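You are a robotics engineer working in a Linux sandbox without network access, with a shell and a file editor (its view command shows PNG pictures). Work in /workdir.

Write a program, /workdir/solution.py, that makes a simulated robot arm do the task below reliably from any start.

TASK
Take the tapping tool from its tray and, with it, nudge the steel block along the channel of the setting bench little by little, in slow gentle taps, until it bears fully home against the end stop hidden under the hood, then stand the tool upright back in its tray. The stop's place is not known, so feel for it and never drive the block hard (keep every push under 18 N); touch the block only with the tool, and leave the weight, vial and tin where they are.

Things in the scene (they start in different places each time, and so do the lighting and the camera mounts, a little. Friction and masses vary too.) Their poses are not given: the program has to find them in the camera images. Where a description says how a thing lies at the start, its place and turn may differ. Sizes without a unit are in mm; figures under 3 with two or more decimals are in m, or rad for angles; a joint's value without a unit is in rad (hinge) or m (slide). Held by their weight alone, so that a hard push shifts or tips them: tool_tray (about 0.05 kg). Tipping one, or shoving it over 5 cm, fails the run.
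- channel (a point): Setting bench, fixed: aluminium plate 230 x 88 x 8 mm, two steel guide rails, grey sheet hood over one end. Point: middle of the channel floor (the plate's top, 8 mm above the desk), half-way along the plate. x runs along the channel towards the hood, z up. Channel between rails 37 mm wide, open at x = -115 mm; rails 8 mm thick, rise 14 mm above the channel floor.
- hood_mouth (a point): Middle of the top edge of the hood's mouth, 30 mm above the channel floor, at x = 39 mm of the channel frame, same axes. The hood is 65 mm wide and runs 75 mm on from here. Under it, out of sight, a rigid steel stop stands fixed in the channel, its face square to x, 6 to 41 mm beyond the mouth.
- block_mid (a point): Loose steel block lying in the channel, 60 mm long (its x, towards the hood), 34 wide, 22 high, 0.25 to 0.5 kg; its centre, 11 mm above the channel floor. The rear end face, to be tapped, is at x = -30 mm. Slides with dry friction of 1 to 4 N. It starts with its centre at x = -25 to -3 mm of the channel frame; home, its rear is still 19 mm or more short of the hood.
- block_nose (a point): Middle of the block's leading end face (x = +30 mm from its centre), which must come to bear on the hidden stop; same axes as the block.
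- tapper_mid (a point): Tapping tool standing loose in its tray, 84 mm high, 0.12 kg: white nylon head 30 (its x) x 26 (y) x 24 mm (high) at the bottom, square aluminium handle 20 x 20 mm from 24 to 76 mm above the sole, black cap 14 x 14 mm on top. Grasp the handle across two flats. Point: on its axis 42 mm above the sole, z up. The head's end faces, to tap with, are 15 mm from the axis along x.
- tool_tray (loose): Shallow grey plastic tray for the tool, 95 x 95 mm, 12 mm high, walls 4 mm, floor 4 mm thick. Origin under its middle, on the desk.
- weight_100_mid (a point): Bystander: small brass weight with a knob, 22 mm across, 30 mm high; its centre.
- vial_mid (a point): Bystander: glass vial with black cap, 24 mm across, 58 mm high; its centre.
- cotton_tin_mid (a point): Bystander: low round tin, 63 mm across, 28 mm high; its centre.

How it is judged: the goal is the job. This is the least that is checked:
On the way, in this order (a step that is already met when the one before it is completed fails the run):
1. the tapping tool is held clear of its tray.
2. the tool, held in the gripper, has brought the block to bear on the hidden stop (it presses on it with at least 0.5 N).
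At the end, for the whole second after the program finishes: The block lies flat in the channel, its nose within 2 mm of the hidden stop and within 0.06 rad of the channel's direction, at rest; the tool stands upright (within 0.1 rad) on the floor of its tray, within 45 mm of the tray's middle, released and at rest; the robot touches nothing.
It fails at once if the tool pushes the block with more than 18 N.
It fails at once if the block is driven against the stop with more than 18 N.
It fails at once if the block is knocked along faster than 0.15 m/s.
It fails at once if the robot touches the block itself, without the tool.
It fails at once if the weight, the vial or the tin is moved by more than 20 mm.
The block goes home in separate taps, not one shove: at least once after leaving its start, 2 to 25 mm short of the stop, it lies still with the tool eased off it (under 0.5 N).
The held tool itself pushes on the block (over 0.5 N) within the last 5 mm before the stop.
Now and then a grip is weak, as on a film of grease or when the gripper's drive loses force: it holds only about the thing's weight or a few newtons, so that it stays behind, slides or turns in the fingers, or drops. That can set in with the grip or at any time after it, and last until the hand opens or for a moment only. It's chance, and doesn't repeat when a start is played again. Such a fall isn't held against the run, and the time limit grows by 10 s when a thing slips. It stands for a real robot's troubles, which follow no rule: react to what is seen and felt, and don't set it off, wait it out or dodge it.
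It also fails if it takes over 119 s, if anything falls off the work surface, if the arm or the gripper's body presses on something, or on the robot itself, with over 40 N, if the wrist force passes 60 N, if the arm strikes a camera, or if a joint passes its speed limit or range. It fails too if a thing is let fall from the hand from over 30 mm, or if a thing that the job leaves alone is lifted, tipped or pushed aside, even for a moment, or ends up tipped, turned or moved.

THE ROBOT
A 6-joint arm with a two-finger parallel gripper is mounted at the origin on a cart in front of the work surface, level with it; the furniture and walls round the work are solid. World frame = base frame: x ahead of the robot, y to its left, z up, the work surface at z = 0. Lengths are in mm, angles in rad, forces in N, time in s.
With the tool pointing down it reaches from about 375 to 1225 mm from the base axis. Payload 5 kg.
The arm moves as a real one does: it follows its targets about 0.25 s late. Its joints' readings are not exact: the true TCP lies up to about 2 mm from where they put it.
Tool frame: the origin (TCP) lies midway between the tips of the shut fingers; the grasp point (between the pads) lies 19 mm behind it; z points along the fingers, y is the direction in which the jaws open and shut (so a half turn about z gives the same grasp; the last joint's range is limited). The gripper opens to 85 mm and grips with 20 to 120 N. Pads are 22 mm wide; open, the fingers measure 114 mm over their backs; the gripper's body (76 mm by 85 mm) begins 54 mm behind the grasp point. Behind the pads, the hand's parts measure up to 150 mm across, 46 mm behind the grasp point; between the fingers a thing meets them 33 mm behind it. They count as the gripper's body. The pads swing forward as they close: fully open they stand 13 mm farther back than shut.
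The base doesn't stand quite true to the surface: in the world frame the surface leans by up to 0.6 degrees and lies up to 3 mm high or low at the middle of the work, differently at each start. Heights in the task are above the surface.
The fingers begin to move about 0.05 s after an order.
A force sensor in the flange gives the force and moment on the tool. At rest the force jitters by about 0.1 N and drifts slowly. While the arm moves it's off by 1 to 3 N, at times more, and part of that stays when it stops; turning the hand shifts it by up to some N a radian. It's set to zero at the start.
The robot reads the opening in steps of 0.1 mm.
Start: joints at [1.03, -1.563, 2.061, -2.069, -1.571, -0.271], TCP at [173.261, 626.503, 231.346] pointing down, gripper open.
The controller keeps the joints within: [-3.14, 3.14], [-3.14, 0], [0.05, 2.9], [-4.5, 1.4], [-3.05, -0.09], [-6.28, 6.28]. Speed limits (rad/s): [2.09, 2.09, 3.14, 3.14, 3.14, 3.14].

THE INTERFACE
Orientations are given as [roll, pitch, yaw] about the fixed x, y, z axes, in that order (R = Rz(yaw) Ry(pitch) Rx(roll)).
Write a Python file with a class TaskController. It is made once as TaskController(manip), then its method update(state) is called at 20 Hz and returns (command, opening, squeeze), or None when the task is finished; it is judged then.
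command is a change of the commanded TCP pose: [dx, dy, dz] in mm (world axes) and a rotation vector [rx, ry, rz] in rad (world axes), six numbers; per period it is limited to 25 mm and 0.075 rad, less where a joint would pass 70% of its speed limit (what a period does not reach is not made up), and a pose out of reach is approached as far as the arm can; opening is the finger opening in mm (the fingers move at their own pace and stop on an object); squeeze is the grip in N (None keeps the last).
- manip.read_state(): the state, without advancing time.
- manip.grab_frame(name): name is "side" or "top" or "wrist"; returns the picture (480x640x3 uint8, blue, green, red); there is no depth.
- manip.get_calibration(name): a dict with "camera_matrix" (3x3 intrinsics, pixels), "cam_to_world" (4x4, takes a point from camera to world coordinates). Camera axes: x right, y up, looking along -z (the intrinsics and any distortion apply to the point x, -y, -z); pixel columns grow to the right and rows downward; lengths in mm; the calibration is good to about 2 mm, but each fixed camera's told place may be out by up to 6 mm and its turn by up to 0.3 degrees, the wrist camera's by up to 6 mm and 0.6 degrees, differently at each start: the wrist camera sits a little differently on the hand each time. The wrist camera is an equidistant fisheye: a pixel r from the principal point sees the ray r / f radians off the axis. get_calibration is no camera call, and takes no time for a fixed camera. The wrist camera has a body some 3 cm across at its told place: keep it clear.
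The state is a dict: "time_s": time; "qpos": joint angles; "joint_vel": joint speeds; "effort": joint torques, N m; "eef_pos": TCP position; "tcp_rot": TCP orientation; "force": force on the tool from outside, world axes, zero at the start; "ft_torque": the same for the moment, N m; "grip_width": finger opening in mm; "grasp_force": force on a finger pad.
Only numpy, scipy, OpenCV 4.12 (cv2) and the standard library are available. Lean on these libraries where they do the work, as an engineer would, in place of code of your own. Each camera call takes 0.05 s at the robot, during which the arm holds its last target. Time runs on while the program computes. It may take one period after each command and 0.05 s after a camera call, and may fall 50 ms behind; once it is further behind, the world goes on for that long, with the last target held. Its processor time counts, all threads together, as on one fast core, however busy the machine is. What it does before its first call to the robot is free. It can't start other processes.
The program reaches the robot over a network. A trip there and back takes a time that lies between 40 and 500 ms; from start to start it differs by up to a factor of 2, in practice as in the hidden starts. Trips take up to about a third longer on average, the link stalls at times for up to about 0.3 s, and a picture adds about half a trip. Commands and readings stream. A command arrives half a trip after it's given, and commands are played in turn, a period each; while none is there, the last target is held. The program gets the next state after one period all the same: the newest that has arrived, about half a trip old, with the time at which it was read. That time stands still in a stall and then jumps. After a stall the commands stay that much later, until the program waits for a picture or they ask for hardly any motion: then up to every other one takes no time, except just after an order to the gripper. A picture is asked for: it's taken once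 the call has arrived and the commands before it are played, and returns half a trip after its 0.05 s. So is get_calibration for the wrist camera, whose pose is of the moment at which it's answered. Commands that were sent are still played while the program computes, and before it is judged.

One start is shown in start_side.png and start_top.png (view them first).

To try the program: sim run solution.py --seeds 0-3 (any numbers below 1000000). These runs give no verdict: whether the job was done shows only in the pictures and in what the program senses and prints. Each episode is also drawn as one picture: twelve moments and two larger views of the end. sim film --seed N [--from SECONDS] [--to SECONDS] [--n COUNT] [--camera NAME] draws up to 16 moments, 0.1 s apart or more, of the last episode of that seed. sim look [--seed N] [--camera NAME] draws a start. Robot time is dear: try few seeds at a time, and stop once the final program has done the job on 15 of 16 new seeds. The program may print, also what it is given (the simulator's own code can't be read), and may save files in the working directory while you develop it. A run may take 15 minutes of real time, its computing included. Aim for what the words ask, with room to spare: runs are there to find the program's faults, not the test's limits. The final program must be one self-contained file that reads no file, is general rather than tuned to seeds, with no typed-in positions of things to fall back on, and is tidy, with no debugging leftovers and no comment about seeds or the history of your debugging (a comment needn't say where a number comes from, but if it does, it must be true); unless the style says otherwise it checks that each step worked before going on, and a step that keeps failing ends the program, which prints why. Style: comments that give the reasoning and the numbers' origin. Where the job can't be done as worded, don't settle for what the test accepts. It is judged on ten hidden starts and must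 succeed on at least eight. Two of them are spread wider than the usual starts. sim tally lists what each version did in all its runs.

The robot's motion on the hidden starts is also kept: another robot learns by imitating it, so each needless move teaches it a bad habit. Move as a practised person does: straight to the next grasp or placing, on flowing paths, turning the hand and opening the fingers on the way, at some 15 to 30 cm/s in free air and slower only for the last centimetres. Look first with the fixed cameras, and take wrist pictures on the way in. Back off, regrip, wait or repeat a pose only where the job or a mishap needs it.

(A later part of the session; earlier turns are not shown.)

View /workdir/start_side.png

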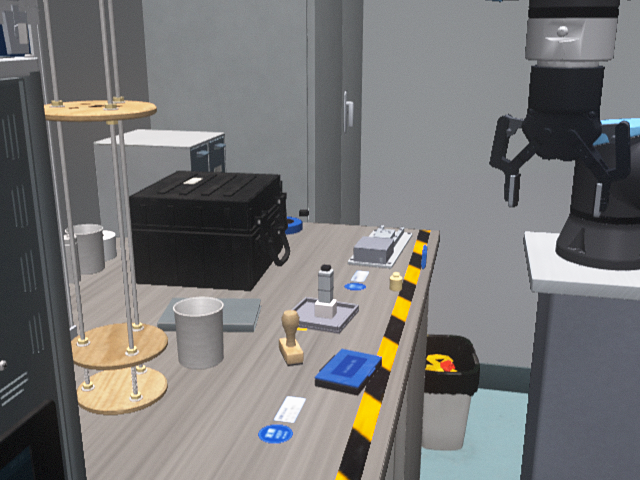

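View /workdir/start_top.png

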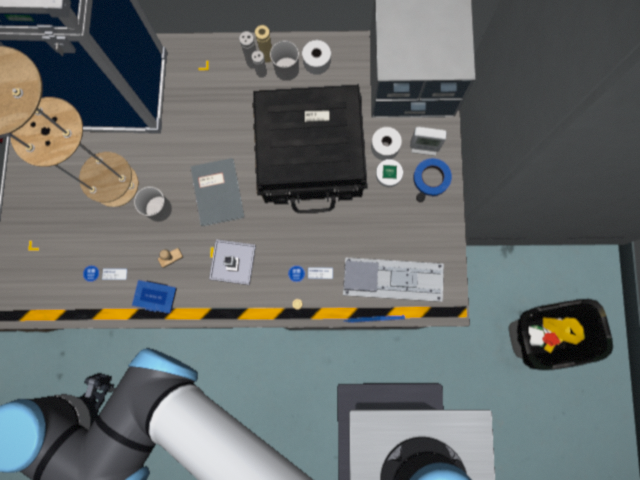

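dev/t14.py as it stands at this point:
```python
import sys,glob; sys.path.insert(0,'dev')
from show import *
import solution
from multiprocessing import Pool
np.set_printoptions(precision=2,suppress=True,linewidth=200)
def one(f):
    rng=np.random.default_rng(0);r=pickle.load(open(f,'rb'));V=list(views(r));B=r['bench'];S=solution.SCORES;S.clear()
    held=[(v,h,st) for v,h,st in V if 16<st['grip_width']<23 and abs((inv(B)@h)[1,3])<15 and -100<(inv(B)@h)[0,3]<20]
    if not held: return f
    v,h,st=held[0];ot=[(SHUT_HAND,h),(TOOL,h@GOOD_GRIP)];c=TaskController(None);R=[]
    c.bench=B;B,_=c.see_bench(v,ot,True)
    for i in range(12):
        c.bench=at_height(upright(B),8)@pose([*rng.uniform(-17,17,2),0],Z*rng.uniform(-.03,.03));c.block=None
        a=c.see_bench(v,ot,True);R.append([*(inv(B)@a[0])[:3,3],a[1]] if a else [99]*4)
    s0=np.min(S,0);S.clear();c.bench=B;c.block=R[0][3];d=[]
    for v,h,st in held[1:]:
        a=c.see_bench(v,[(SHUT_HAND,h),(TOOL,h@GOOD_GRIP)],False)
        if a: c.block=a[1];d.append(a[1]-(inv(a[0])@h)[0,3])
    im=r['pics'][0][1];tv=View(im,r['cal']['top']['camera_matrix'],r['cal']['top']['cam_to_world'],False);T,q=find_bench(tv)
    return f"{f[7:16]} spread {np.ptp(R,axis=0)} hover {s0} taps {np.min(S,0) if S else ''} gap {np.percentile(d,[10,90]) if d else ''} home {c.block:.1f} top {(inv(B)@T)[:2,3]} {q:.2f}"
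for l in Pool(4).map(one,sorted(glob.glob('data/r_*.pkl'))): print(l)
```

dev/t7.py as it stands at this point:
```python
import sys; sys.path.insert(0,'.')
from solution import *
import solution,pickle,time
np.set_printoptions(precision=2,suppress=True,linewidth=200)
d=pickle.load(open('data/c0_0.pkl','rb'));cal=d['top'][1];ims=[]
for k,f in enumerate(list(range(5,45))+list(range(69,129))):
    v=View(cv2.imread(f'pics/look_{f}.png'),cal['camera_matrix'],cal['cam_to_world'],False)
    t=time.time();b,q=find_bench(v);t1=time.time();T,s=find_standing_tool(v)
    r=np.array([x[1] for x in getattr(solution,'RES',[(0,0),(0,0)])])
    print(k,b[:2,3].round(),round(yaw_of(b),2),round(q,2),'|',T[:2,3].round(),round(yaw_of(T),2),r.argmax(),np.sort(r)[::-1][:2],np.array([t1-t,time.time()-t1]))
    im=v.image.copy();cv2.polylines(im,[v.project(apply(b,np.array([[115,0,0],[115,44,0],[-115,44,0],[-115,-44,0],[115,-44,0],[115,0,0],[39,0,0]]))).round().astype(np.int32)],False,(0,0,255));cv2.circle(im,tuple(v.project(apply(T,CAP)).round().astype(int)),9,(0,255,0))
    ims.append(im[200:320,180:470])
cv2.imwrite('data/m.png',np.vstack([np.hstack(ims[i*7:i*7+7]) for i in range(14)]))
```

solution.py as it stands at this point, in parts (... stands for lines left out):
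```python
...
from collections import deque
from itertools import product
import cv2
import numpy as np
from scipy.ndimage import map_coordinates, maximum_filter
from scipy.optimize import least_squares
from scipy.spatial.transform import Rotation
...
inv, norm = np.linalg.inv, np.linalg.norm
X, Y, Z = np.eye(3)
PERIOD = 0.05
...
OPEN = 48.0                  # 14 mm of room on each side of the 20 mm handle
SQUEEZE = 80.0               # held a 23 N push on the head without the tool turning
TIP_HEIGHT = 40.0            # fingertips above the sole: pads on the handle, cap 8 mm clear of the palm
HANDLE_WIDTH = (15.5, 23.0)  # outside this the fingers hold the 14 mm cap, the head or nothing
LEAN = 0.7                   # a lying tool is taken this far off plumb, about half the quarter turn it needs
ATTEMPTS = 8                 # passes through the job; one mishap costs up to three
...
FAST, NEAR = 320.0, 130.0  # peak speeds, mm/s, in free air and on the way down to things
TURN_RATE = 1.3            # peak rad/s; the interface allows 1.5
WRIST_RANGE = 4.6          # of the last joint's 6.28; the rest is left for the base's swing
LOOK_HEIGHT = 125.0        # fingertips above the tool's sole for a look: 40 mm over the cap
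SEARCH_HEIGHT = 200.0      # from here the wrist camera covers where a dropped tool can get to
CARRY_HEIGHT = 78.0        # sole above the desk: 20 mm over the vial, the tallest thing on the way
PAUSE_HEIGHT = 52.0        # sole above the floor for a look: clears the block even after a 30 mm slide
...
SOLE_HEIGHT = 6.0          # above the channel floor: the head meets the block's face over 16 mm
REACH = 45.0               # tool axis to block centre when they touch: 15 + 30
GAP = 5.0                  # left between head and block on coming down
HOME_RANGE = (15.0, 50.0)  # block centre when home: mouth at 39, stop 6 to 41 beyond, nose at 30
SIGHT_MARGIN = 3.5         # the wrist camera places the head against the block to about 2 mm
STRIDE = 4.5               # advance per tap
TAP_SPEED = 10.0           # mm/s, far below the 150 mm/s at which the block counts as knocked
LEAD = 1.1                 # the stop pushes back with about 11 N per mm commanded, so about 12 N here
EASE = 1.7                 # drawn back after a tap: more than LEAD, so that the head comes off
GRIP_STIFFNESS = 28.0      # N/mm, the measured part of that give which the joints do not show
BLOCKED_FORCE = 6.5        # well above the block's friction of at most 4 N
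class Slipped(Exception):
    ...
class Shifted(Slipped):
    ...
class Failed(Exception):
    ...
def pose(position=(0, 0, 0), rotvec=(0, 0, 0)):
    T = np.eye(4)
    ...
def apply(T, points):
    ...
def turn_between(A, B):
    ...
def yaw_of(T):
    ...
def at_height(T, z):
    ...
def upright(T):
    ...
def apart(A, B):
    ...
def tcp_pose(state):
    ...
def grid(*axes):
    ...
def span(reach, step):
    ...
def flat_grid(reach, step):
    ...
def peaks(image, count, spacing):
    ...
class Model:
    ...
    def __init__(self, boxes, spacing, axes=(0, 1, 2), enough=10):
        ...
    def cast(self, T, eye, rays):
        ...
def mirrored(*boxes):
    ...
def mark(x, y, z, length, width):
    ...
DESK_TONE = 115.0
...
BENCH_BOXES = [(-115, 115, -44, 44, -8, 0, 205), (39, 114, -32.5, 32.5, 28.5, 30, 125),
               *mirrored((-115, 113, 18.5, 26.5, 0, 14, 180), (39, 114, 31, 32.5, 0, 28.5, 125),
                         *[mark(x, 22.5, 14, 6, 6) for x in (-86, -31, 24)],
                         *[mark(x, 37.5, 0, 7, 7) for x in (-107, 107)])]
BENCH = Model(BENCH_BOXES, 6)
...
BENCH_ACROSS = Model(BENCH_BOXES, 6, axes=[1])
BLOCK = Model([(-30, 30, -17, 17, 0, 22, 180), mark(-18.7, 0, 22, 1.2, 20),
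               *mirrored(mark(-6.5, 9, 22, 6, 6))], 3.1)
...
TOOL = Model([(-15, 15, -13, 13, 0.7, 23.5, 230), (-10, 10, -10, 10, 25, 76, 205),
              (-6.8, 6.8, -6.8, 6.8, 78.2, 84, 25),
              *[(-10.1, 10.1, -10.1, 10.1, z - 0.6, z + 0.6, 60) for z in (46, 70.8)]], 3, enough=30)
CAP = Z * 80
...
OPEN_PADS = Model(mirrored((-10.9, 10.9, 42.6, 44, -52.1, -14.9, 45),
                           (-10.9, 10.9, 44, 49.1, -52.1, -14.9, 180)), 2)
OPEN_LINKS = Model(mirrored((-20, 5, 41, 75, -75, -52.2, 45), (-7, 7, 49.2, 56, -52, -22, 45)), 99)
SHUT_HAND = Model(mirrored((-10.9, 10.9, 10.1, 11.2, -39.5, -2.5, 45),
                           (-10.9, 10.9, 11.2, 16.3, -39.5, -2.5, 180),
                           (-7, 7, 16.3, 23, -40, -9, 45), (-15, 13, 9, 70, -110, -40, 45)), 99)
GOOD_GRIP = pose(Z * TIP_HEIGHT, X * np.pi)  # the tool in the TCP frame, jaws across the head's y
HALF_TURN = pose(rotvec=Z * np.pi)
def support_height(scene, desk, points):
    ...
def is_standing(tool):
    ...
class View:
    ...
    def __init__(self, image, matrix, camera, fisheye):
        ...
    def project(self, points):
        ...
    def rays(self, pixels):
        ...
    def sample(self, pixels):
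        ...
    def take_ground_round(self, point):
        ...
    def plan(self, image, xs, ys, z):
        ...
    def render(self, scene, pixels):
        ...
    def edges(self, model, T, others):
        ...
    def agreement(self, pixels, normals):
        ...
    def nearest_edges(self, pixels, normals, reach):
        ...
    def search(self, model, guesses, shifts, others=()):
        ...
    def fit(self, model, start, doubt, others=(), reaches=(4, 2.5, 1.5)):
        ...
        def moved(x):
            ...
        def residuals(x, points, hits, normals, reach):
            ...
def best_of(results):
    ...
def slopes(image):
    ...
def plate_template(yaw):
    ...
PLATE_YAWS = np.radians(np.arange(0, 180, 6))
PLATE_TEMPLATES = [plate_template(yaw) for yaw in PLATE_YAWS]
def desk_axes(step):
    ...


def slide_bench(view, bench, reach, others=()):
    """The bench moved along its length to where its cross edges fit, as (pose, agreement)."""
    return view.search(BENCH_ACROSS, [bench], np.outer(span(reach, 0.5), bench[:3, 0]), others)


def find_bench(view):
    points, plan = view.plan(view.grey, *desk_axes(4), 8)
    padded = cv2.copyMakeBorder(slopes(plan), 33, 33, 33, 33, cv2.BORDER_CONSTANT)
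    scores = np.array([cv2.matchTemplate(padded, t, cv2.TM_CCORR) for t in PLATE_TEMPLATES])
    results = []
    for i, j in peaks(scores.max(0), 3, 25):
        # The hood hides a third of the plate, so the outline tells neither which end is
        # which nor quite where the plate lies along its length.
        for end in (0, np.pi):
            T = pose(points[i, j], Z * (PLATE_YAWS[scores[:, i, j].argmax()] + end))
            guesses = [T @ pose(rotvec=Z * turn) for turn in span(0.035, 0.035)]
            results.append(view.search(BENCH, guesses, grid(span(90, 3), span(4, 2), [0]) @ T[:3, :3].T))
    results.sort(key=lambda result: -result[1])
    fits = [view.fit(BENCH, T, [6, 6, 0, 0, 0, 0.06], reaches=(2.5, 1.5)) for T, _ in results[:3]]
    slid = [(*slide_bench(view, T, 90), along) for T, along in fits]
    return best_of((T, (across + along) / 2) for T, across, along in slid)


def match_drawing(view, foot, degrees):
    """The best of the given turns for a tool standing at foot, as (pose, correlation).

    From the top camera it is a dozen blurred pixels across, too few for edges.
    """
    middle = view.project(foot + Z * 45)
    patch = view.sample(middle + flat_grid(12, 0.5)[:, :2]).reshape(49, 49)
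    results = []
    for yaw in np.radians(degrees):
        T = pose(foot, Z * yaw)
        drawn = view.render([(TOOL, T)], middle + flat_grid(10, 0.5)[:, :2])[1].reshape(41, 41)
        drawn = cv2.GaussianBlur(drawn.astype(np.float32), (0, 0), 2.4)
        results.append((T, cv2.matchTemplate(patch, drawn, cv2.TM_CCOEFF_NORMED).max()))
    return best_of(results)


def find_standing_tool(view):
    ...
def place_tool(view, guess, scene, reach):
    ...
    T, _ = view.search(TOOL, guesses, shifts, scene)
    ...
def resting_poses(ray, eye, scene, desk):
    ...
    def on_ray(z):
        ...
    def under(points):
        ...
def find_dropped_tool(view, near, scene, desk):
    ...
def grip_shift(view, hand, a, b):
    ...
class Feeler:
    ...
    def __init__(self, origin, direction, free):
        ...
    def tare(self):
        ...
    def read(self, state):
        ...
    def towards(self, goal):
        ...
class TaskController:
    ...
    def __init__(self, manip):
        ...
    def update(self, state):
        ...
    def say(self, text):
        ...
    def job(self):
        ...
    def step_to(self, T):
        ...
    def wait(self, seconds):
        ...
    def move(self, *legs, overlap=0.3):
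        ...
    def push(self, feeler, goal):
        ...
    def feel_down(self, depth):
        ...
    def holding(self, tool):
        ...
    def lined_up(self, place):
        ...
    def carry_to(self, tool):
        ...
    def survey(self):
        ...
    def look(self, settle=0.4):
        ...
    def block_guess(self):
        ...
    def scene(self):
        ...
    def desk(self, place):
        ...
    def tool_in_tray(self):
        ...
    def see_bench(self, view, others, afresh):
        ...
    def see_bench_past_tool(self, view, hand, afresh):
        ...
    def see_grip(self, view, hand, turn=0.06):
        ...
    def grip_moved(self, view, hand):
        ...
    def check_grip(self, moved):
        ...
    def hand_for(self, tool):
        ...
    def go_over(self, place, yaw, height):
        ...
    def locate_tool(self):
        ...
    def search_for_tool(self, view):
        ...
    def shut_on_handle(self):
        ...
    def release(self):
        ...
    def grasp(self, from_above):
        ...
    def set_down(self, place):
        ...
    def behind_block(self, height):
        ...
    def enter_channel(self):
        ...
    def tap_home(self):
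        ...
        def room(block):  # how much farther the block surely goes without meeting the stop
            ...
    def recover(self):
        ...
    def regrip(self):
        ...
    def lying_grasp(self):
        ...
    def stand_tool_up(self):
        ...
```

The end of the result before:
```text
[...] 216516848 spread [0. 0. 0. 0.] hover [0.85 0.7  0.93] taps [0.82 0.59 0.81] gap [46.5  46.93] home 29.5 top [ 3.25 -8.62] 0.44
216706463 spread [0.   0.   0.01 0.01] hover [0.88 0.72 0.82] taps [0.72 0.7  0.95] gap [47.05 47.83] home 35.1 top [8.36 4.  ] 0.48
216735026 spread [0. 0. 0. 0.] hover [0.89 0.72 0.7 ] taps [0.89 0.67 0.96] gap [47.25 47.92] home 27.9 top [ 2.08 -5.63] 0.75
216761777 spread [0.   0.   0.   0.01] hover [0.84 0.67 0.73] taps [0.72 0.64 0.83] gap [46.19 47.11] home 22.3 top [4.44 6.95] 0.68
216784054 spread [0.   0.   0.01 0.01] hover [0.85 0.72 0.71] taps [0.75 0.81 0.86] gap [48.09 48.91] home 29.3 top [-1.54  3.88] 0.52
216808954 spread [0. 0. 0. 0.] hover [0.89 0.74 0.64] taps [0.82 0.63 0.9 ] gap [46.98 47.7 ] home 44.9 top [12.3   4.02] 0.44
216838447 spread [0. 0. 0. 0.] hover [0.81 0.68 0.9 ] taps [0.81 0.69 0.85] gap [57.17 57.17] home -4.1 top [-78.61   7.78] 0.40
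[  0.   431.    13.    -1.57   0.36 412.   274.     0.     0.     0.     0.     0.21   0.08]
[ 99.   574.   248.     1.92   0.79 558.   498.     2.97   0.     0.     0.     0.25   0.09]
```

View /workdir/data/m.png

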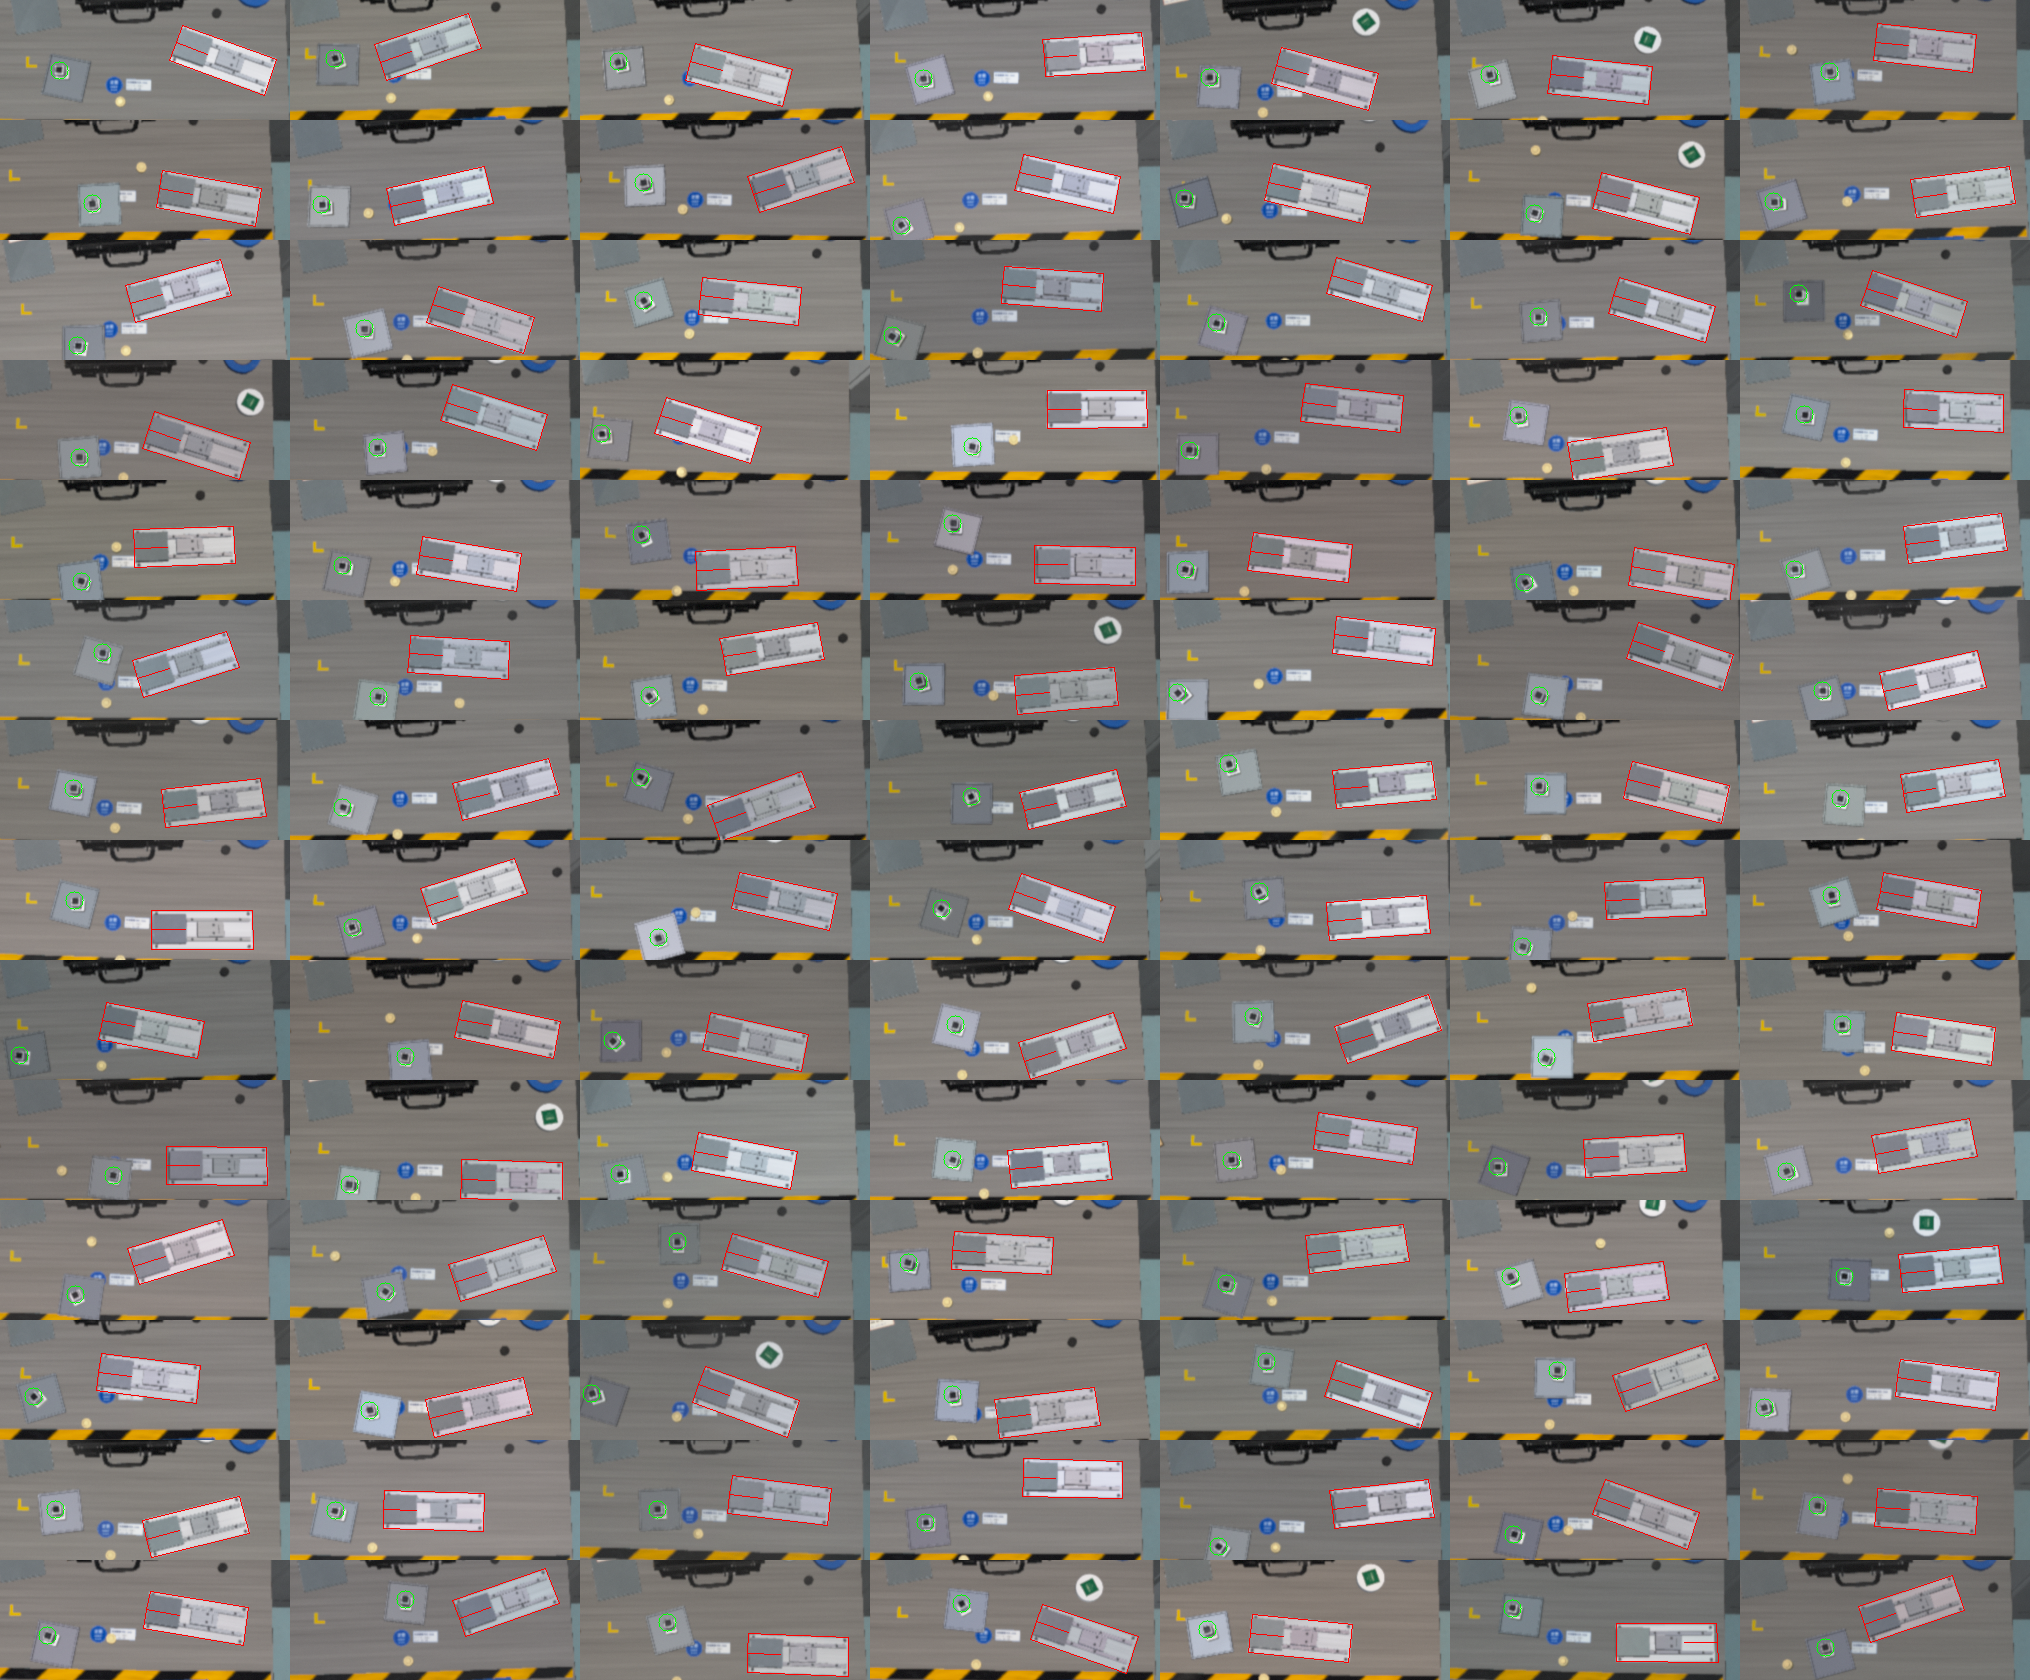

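```bash
cd /workdir; python3 - <<'E'
s=open('solution.py').read()
a=s.index('def find_bench(view):');b=s.index('def match_drawing')
s=s[:a]+'''def find_bench(view):
    """The bench in the top picture, as (pose, correlation with a drawing of it)."""
    points, plan = view.plan(view.grey, *desk_axes(4), 8)
    padded = cv2.copyMakeBorder(slopes(plan), 33, 33, 33, 33, cv2.BORDER_CONSTANT)
    scores = np.array([cv2.matchTemplate(padded, t, cv2.TM_CCORR) for t in PLATE_TEMPLATES])
    results = []
    # The hood hides a third of the plate, so the outline tells neither which end is which
    # nor quite where the plate lies along its length. The drawing, hood and all, does.
    for (i, j), end in product(peaks(scores.max(0), 3, 25), (0, np.pi)):
        T = pose(points[i, j], Z * (PLATE_YAWS[scores[:, i, j].argmax()] + end))
        strip = view.sample(view.project(apply(T, grid(span(231, 3), span(66, 3), [0])))).reshape(155, 45)
        drawn = view.render([(BENCH, T)], view.project(apply(T, grid(span(132, 3), span(57, 3), [0]))))[1]
        drawn = cv2.GaussianBlur(drawn.reshape(89, 39).astype(np.float32), (0, 0), 1)
        _, likeness, _, (across, along) = cv2.minMaxLoc(cv2.matchTemplate(strip, drawn, cv2.TM_CCOEFF_NORMED))
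        results.append((T @ pose([3 * along - 99, 3 * across - 9, 0]), likeness))
        RES.append(likeness)
    T, likeness = best_of(results)
    return view.fit(BENCH, T, [2, 4, 0, 0, 0, 0.06], reaches=(3, 2, 1.5))[0], likeness


'''+s[b:]
open('solution.py','w').write(s+'RES=[]\n')
E
sed -i 's/r=np.array(\[x\[1\].*/r=np.array(solution.RES);solution.RES.clear()/' dev/t7.py
python3 dev/t14.py | awk '{print $1,$(NF-4),$(NF-3),$(NF-2),$(NF-1),$NF}' | grep -v pkl;  python3 dev/t7.py > data/o.txt; python3 - <<'E'
import re,numpy as np
R=np.array([[float(x) for x in re.findall(r'-?\d+\.?\d*',l)] for l in open('/workdir/data/o.txt')]);np.set_printoptions(precision=2,suppress=True,linewidth=200)
print(R.min(0),R.max(0),sep='\n');print(R[np.argsort(R[:,9]-R[:,10])[:5]])
E
```

View /workdir/data/m.png

```text
215010768 24.7 top [10.69 1.91] 0.83
215323579 20.1 top [1.19 1.63] 0.90
215323700 top [ 4.08 -3.58] 0.90
215323755 17.7 top [-2.55 -0.13] 0.84
215323761 top [3.83 6.3 ] 0.80
215345697 49.2 top [1.23 0.27] 0.93
215348756 25.3 top [1.49 0.84] 0.82
215754654 44.6 top [-1.7 2.08] 0.93
215795752 17.5 top [-2.59 -0.13] 0.84
[  0.   431.    14.    -1.53   0.75 412.   274.     0.     0.     0.75   0.64   0.15   0.08]
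[ 99.   574.   247.     1.92   0.94 558.   498.     2.97   5.     0.94   0.93   0.18   0.11]
[[  2.   490.   178.     1.31   0.83 508.   442.     1.75   2.     0.83   0.83   0.16   0.09]
 [  4.   481.   164.     1.3    0.75 474.   416.     0.     4.     0.75   0.75   0.16   0.09]
 [  7.   483.    63.     1.39   0.79 460.   322.     0.17   0.     0.79   0.79   0.16   0.09]
 [ 13.   497.    31.     1.71   0.89 464.   450.     1.57   0.     0.89   0.89   0.17   0.09]
 [ 12.   470.    94.     1.31   0.85 440.   340.     2.79   0.     0.85   0.85   0.17   0.09]]
awk: cmd. line:1: (FILENAME=- FNR=10) fatal: attempt to access field -3
```

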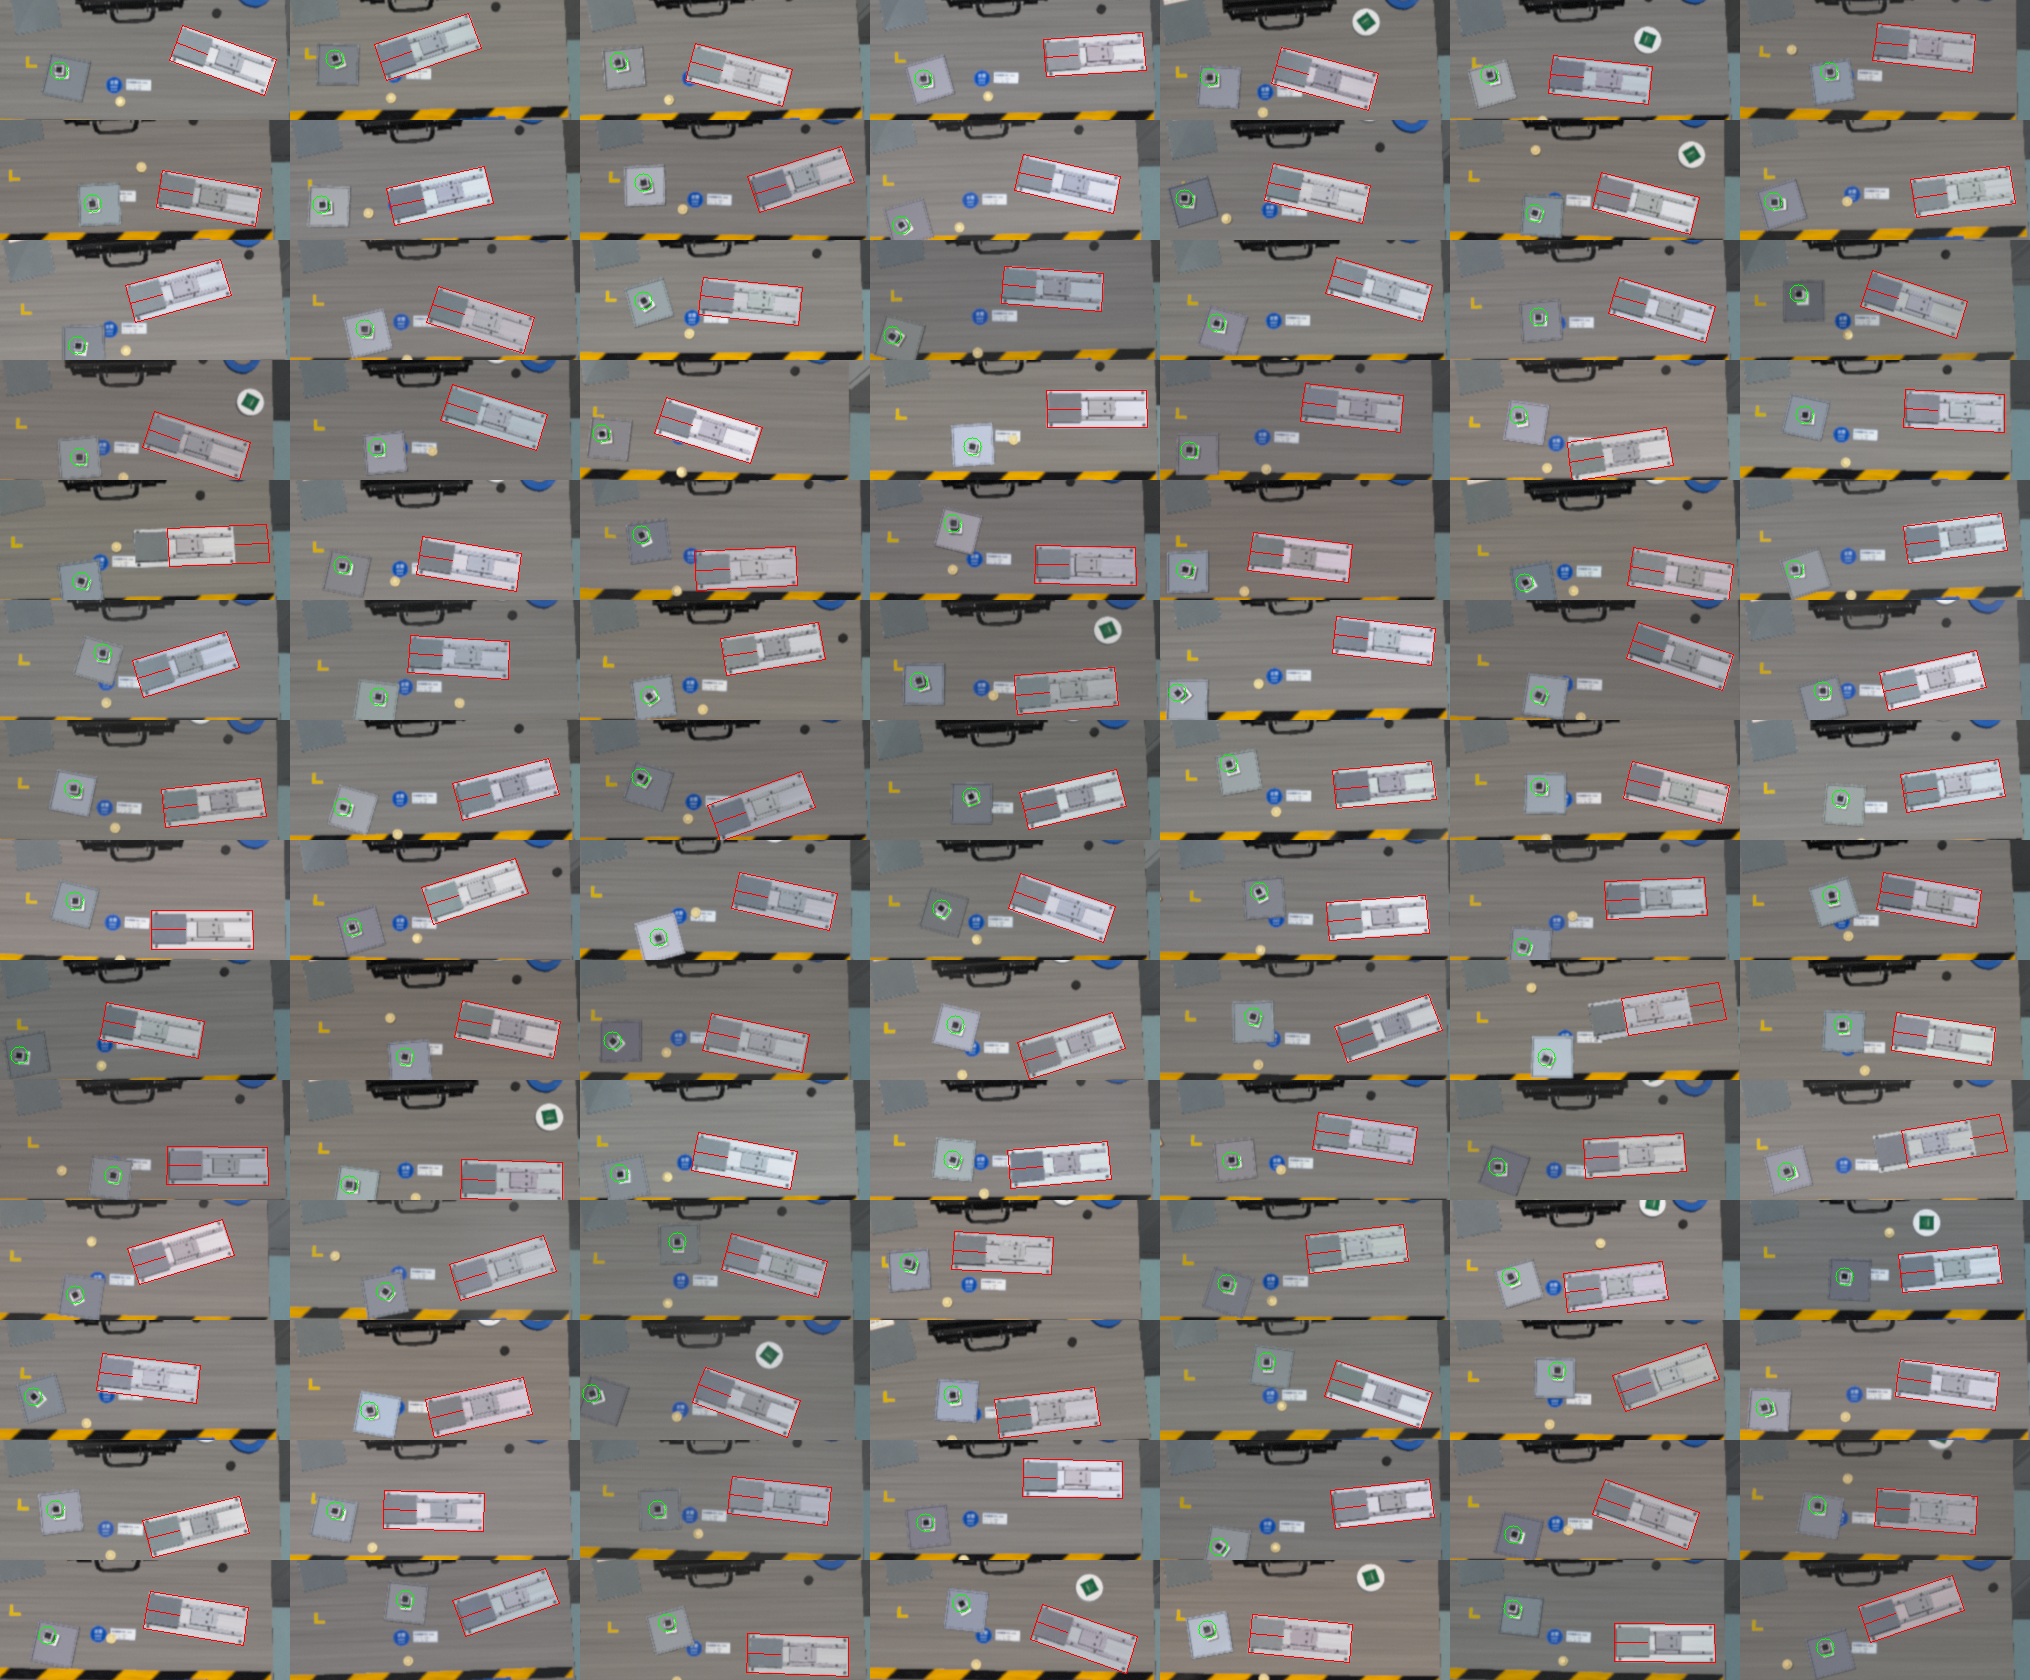

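```bash
cd /workdir; python3 - <<'E'
s=open('solution.py').read()
a=s.index('def find_bench(view):');b=s.index('def match_drawing')
s=s[:a]+'''def match_bench(view, T):
    """The bench shifted by up to 99 mm along and 9 mm across to where a drawing of it fits
    the top picture best, as (pose, correlation)."""
    strip = view.sample(view.project(apply(T, grid(span(231, 3), span(66, 3), [0])))).reshape(155, 45)
    drawn = view.render([(BENCH, T)], view.project(apply(T, grid(span(132, 3), span(57, 3), [0]))))[1]
    drawn = cv2.GaussianBlur(drawn.reshape(89, 39).astype(np.float32), (0, 0), 1)
    _, likeness, _, (across, along) = cv2.minMaxLoc(cv2.matchTemplate(strip, drawn, cv2.TM_CCOEFF_NORMED))
    return T @ pose([3 * along - 99, 3 * across - 9, 0]), likeness


def find_bench(view):
    """The bench in the top picture, as (pose, mean of edge agreement and correlation)."""
    points, plan = view.plan(view.grey, *desk_axes(4), 8)
    padded = cv2.copyMakeBorder(slopes(plan), 33, 33, 33, 33, cv2.BORDER_CONSTANT)
    scores = np.array([cv2.matchTemplate(padded, t, cv2.TM_CCORR) for t in PLATE_TEMPLATES])
    results = []
    # The hood hides a third of the plate and is hardly lighter than the desk, so the outline
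    # tells neither which end is which nor quite where the plate lies along its length.
    for (i, j), end in product(peaks(scores.max(0), 3, 25), (0, np.pi)):
        T, _ = match_bench(view, pose(points[i, j], Z * (PLATE_YAWS[scores[:, i, j].argmax()] + end)))
        T, seen = view.fit(BENCH, T, [2, 4, 0, 0, 0, 0.06], reaches=(3, 2, 1.5))
        results.append((T, (seen + match_bench(view, T)[1]) / 2))
    RES.extend(results)
    return best_of(results)


'''+s[b:]
open('solution.py','w').write(s)
E
sed -i 's/r=np.array(solution.RES);/r=np.array([q]+[x[1] for x in solution.RES if apart(x[0],b)>20 or x[0][:3,0]@b[:3,0]<0]);/' dev/t7.py
python3 dev/t14.py | grep -v pkl | sed 's/spread.*top//';  python3 dev/t7.py > data/o.txt; python3 - <<'E'
import re,numpy as np
R=np.array([[float(x) for x in re.findall(r'-?\d+\.?\d*',l)] for l in open('/workdir/data/o.txt')]);np.set_printoptions(precision=2,suppress=True,linewidth=200)
print(R.min(0),R.max(0),sep='\n');print(R[np.argsort(R[:,9]-R[:,10])[:5]])
E
```

```text
215010768  [10.69  1.91] 0.69
215323579  [1.19 1.63] 0.77
215323700  [ 4.08 -3.58] 0.79
215323755  [-2.55 -0.13] 0.69
215323761  [3.83 6.3 ] 0.70
215345697  [1.23 0.26] 0.78
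215348756  [1.49 0.84] 0.67
215754654  [-1.7   2.08] 0.77
215795752  [-2.59 -0.13] 0.69
215953676  [-2.54 -0.09] 0.69
216150622  [1.64 0.88] 0.67
216292490  [1.2  1.67] 0.77
216342546  [1.43 0.89] 0.67
216449514  [-2.58 -0.16] 0.69
216493260  [-1.27  8.59] 0.76
216493280  [6.3 2.3] 0.73
216493288  [4.28 1.11] 0.76
216493304  [ 0.99 -5.56] 0.68
216516735  [ 8.25 -0.43] 0.71
216516848  [ 3.7  -8.63] 0.71
216706463  [8.91 4.  ] 0.72
216735026  [ 2.08 -5.63] 0.75
216761777  [4.43 6.95] 0.74
216784054  [-1.04  3.9 ] 0.76
216808954  [11.34  4.02] 0.72
216838447  [3.89 7.19] 0.71
[  0.   431.    14.     1.22   0.64 412.   274.     0.     0.     0.64   0.45   0.28   0.09]
[ 99.   574.   248.     1.92   0.8  558.   498.     2.97   0.     0.8    0.64   0.33   0.11]
[[ 93.   444.    44.     1.54   0.69 506.   334.     0.17   0.     0.69   0.59   0.3    0.1 ]
 [ 96.   471.    50.     1.57   0.65 538.   390.     2.97   0.     0.65   0.55   0.31   0.1 ]
 [ 70.   543.   126.     1.88   0.66 436.   360.     0.35   0.     0.66   0.56   0.32   0.11]
 [ 79.   474.   161.     1.22   0.68 482.   498.     1.92   0.     0.68   0.58   0.31   0.1 ]
 [ 63.   465.    44.     1.57   0.65 434.   278.     2.97   0.     0.65   0.54   0.32   0.1 ]]
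```

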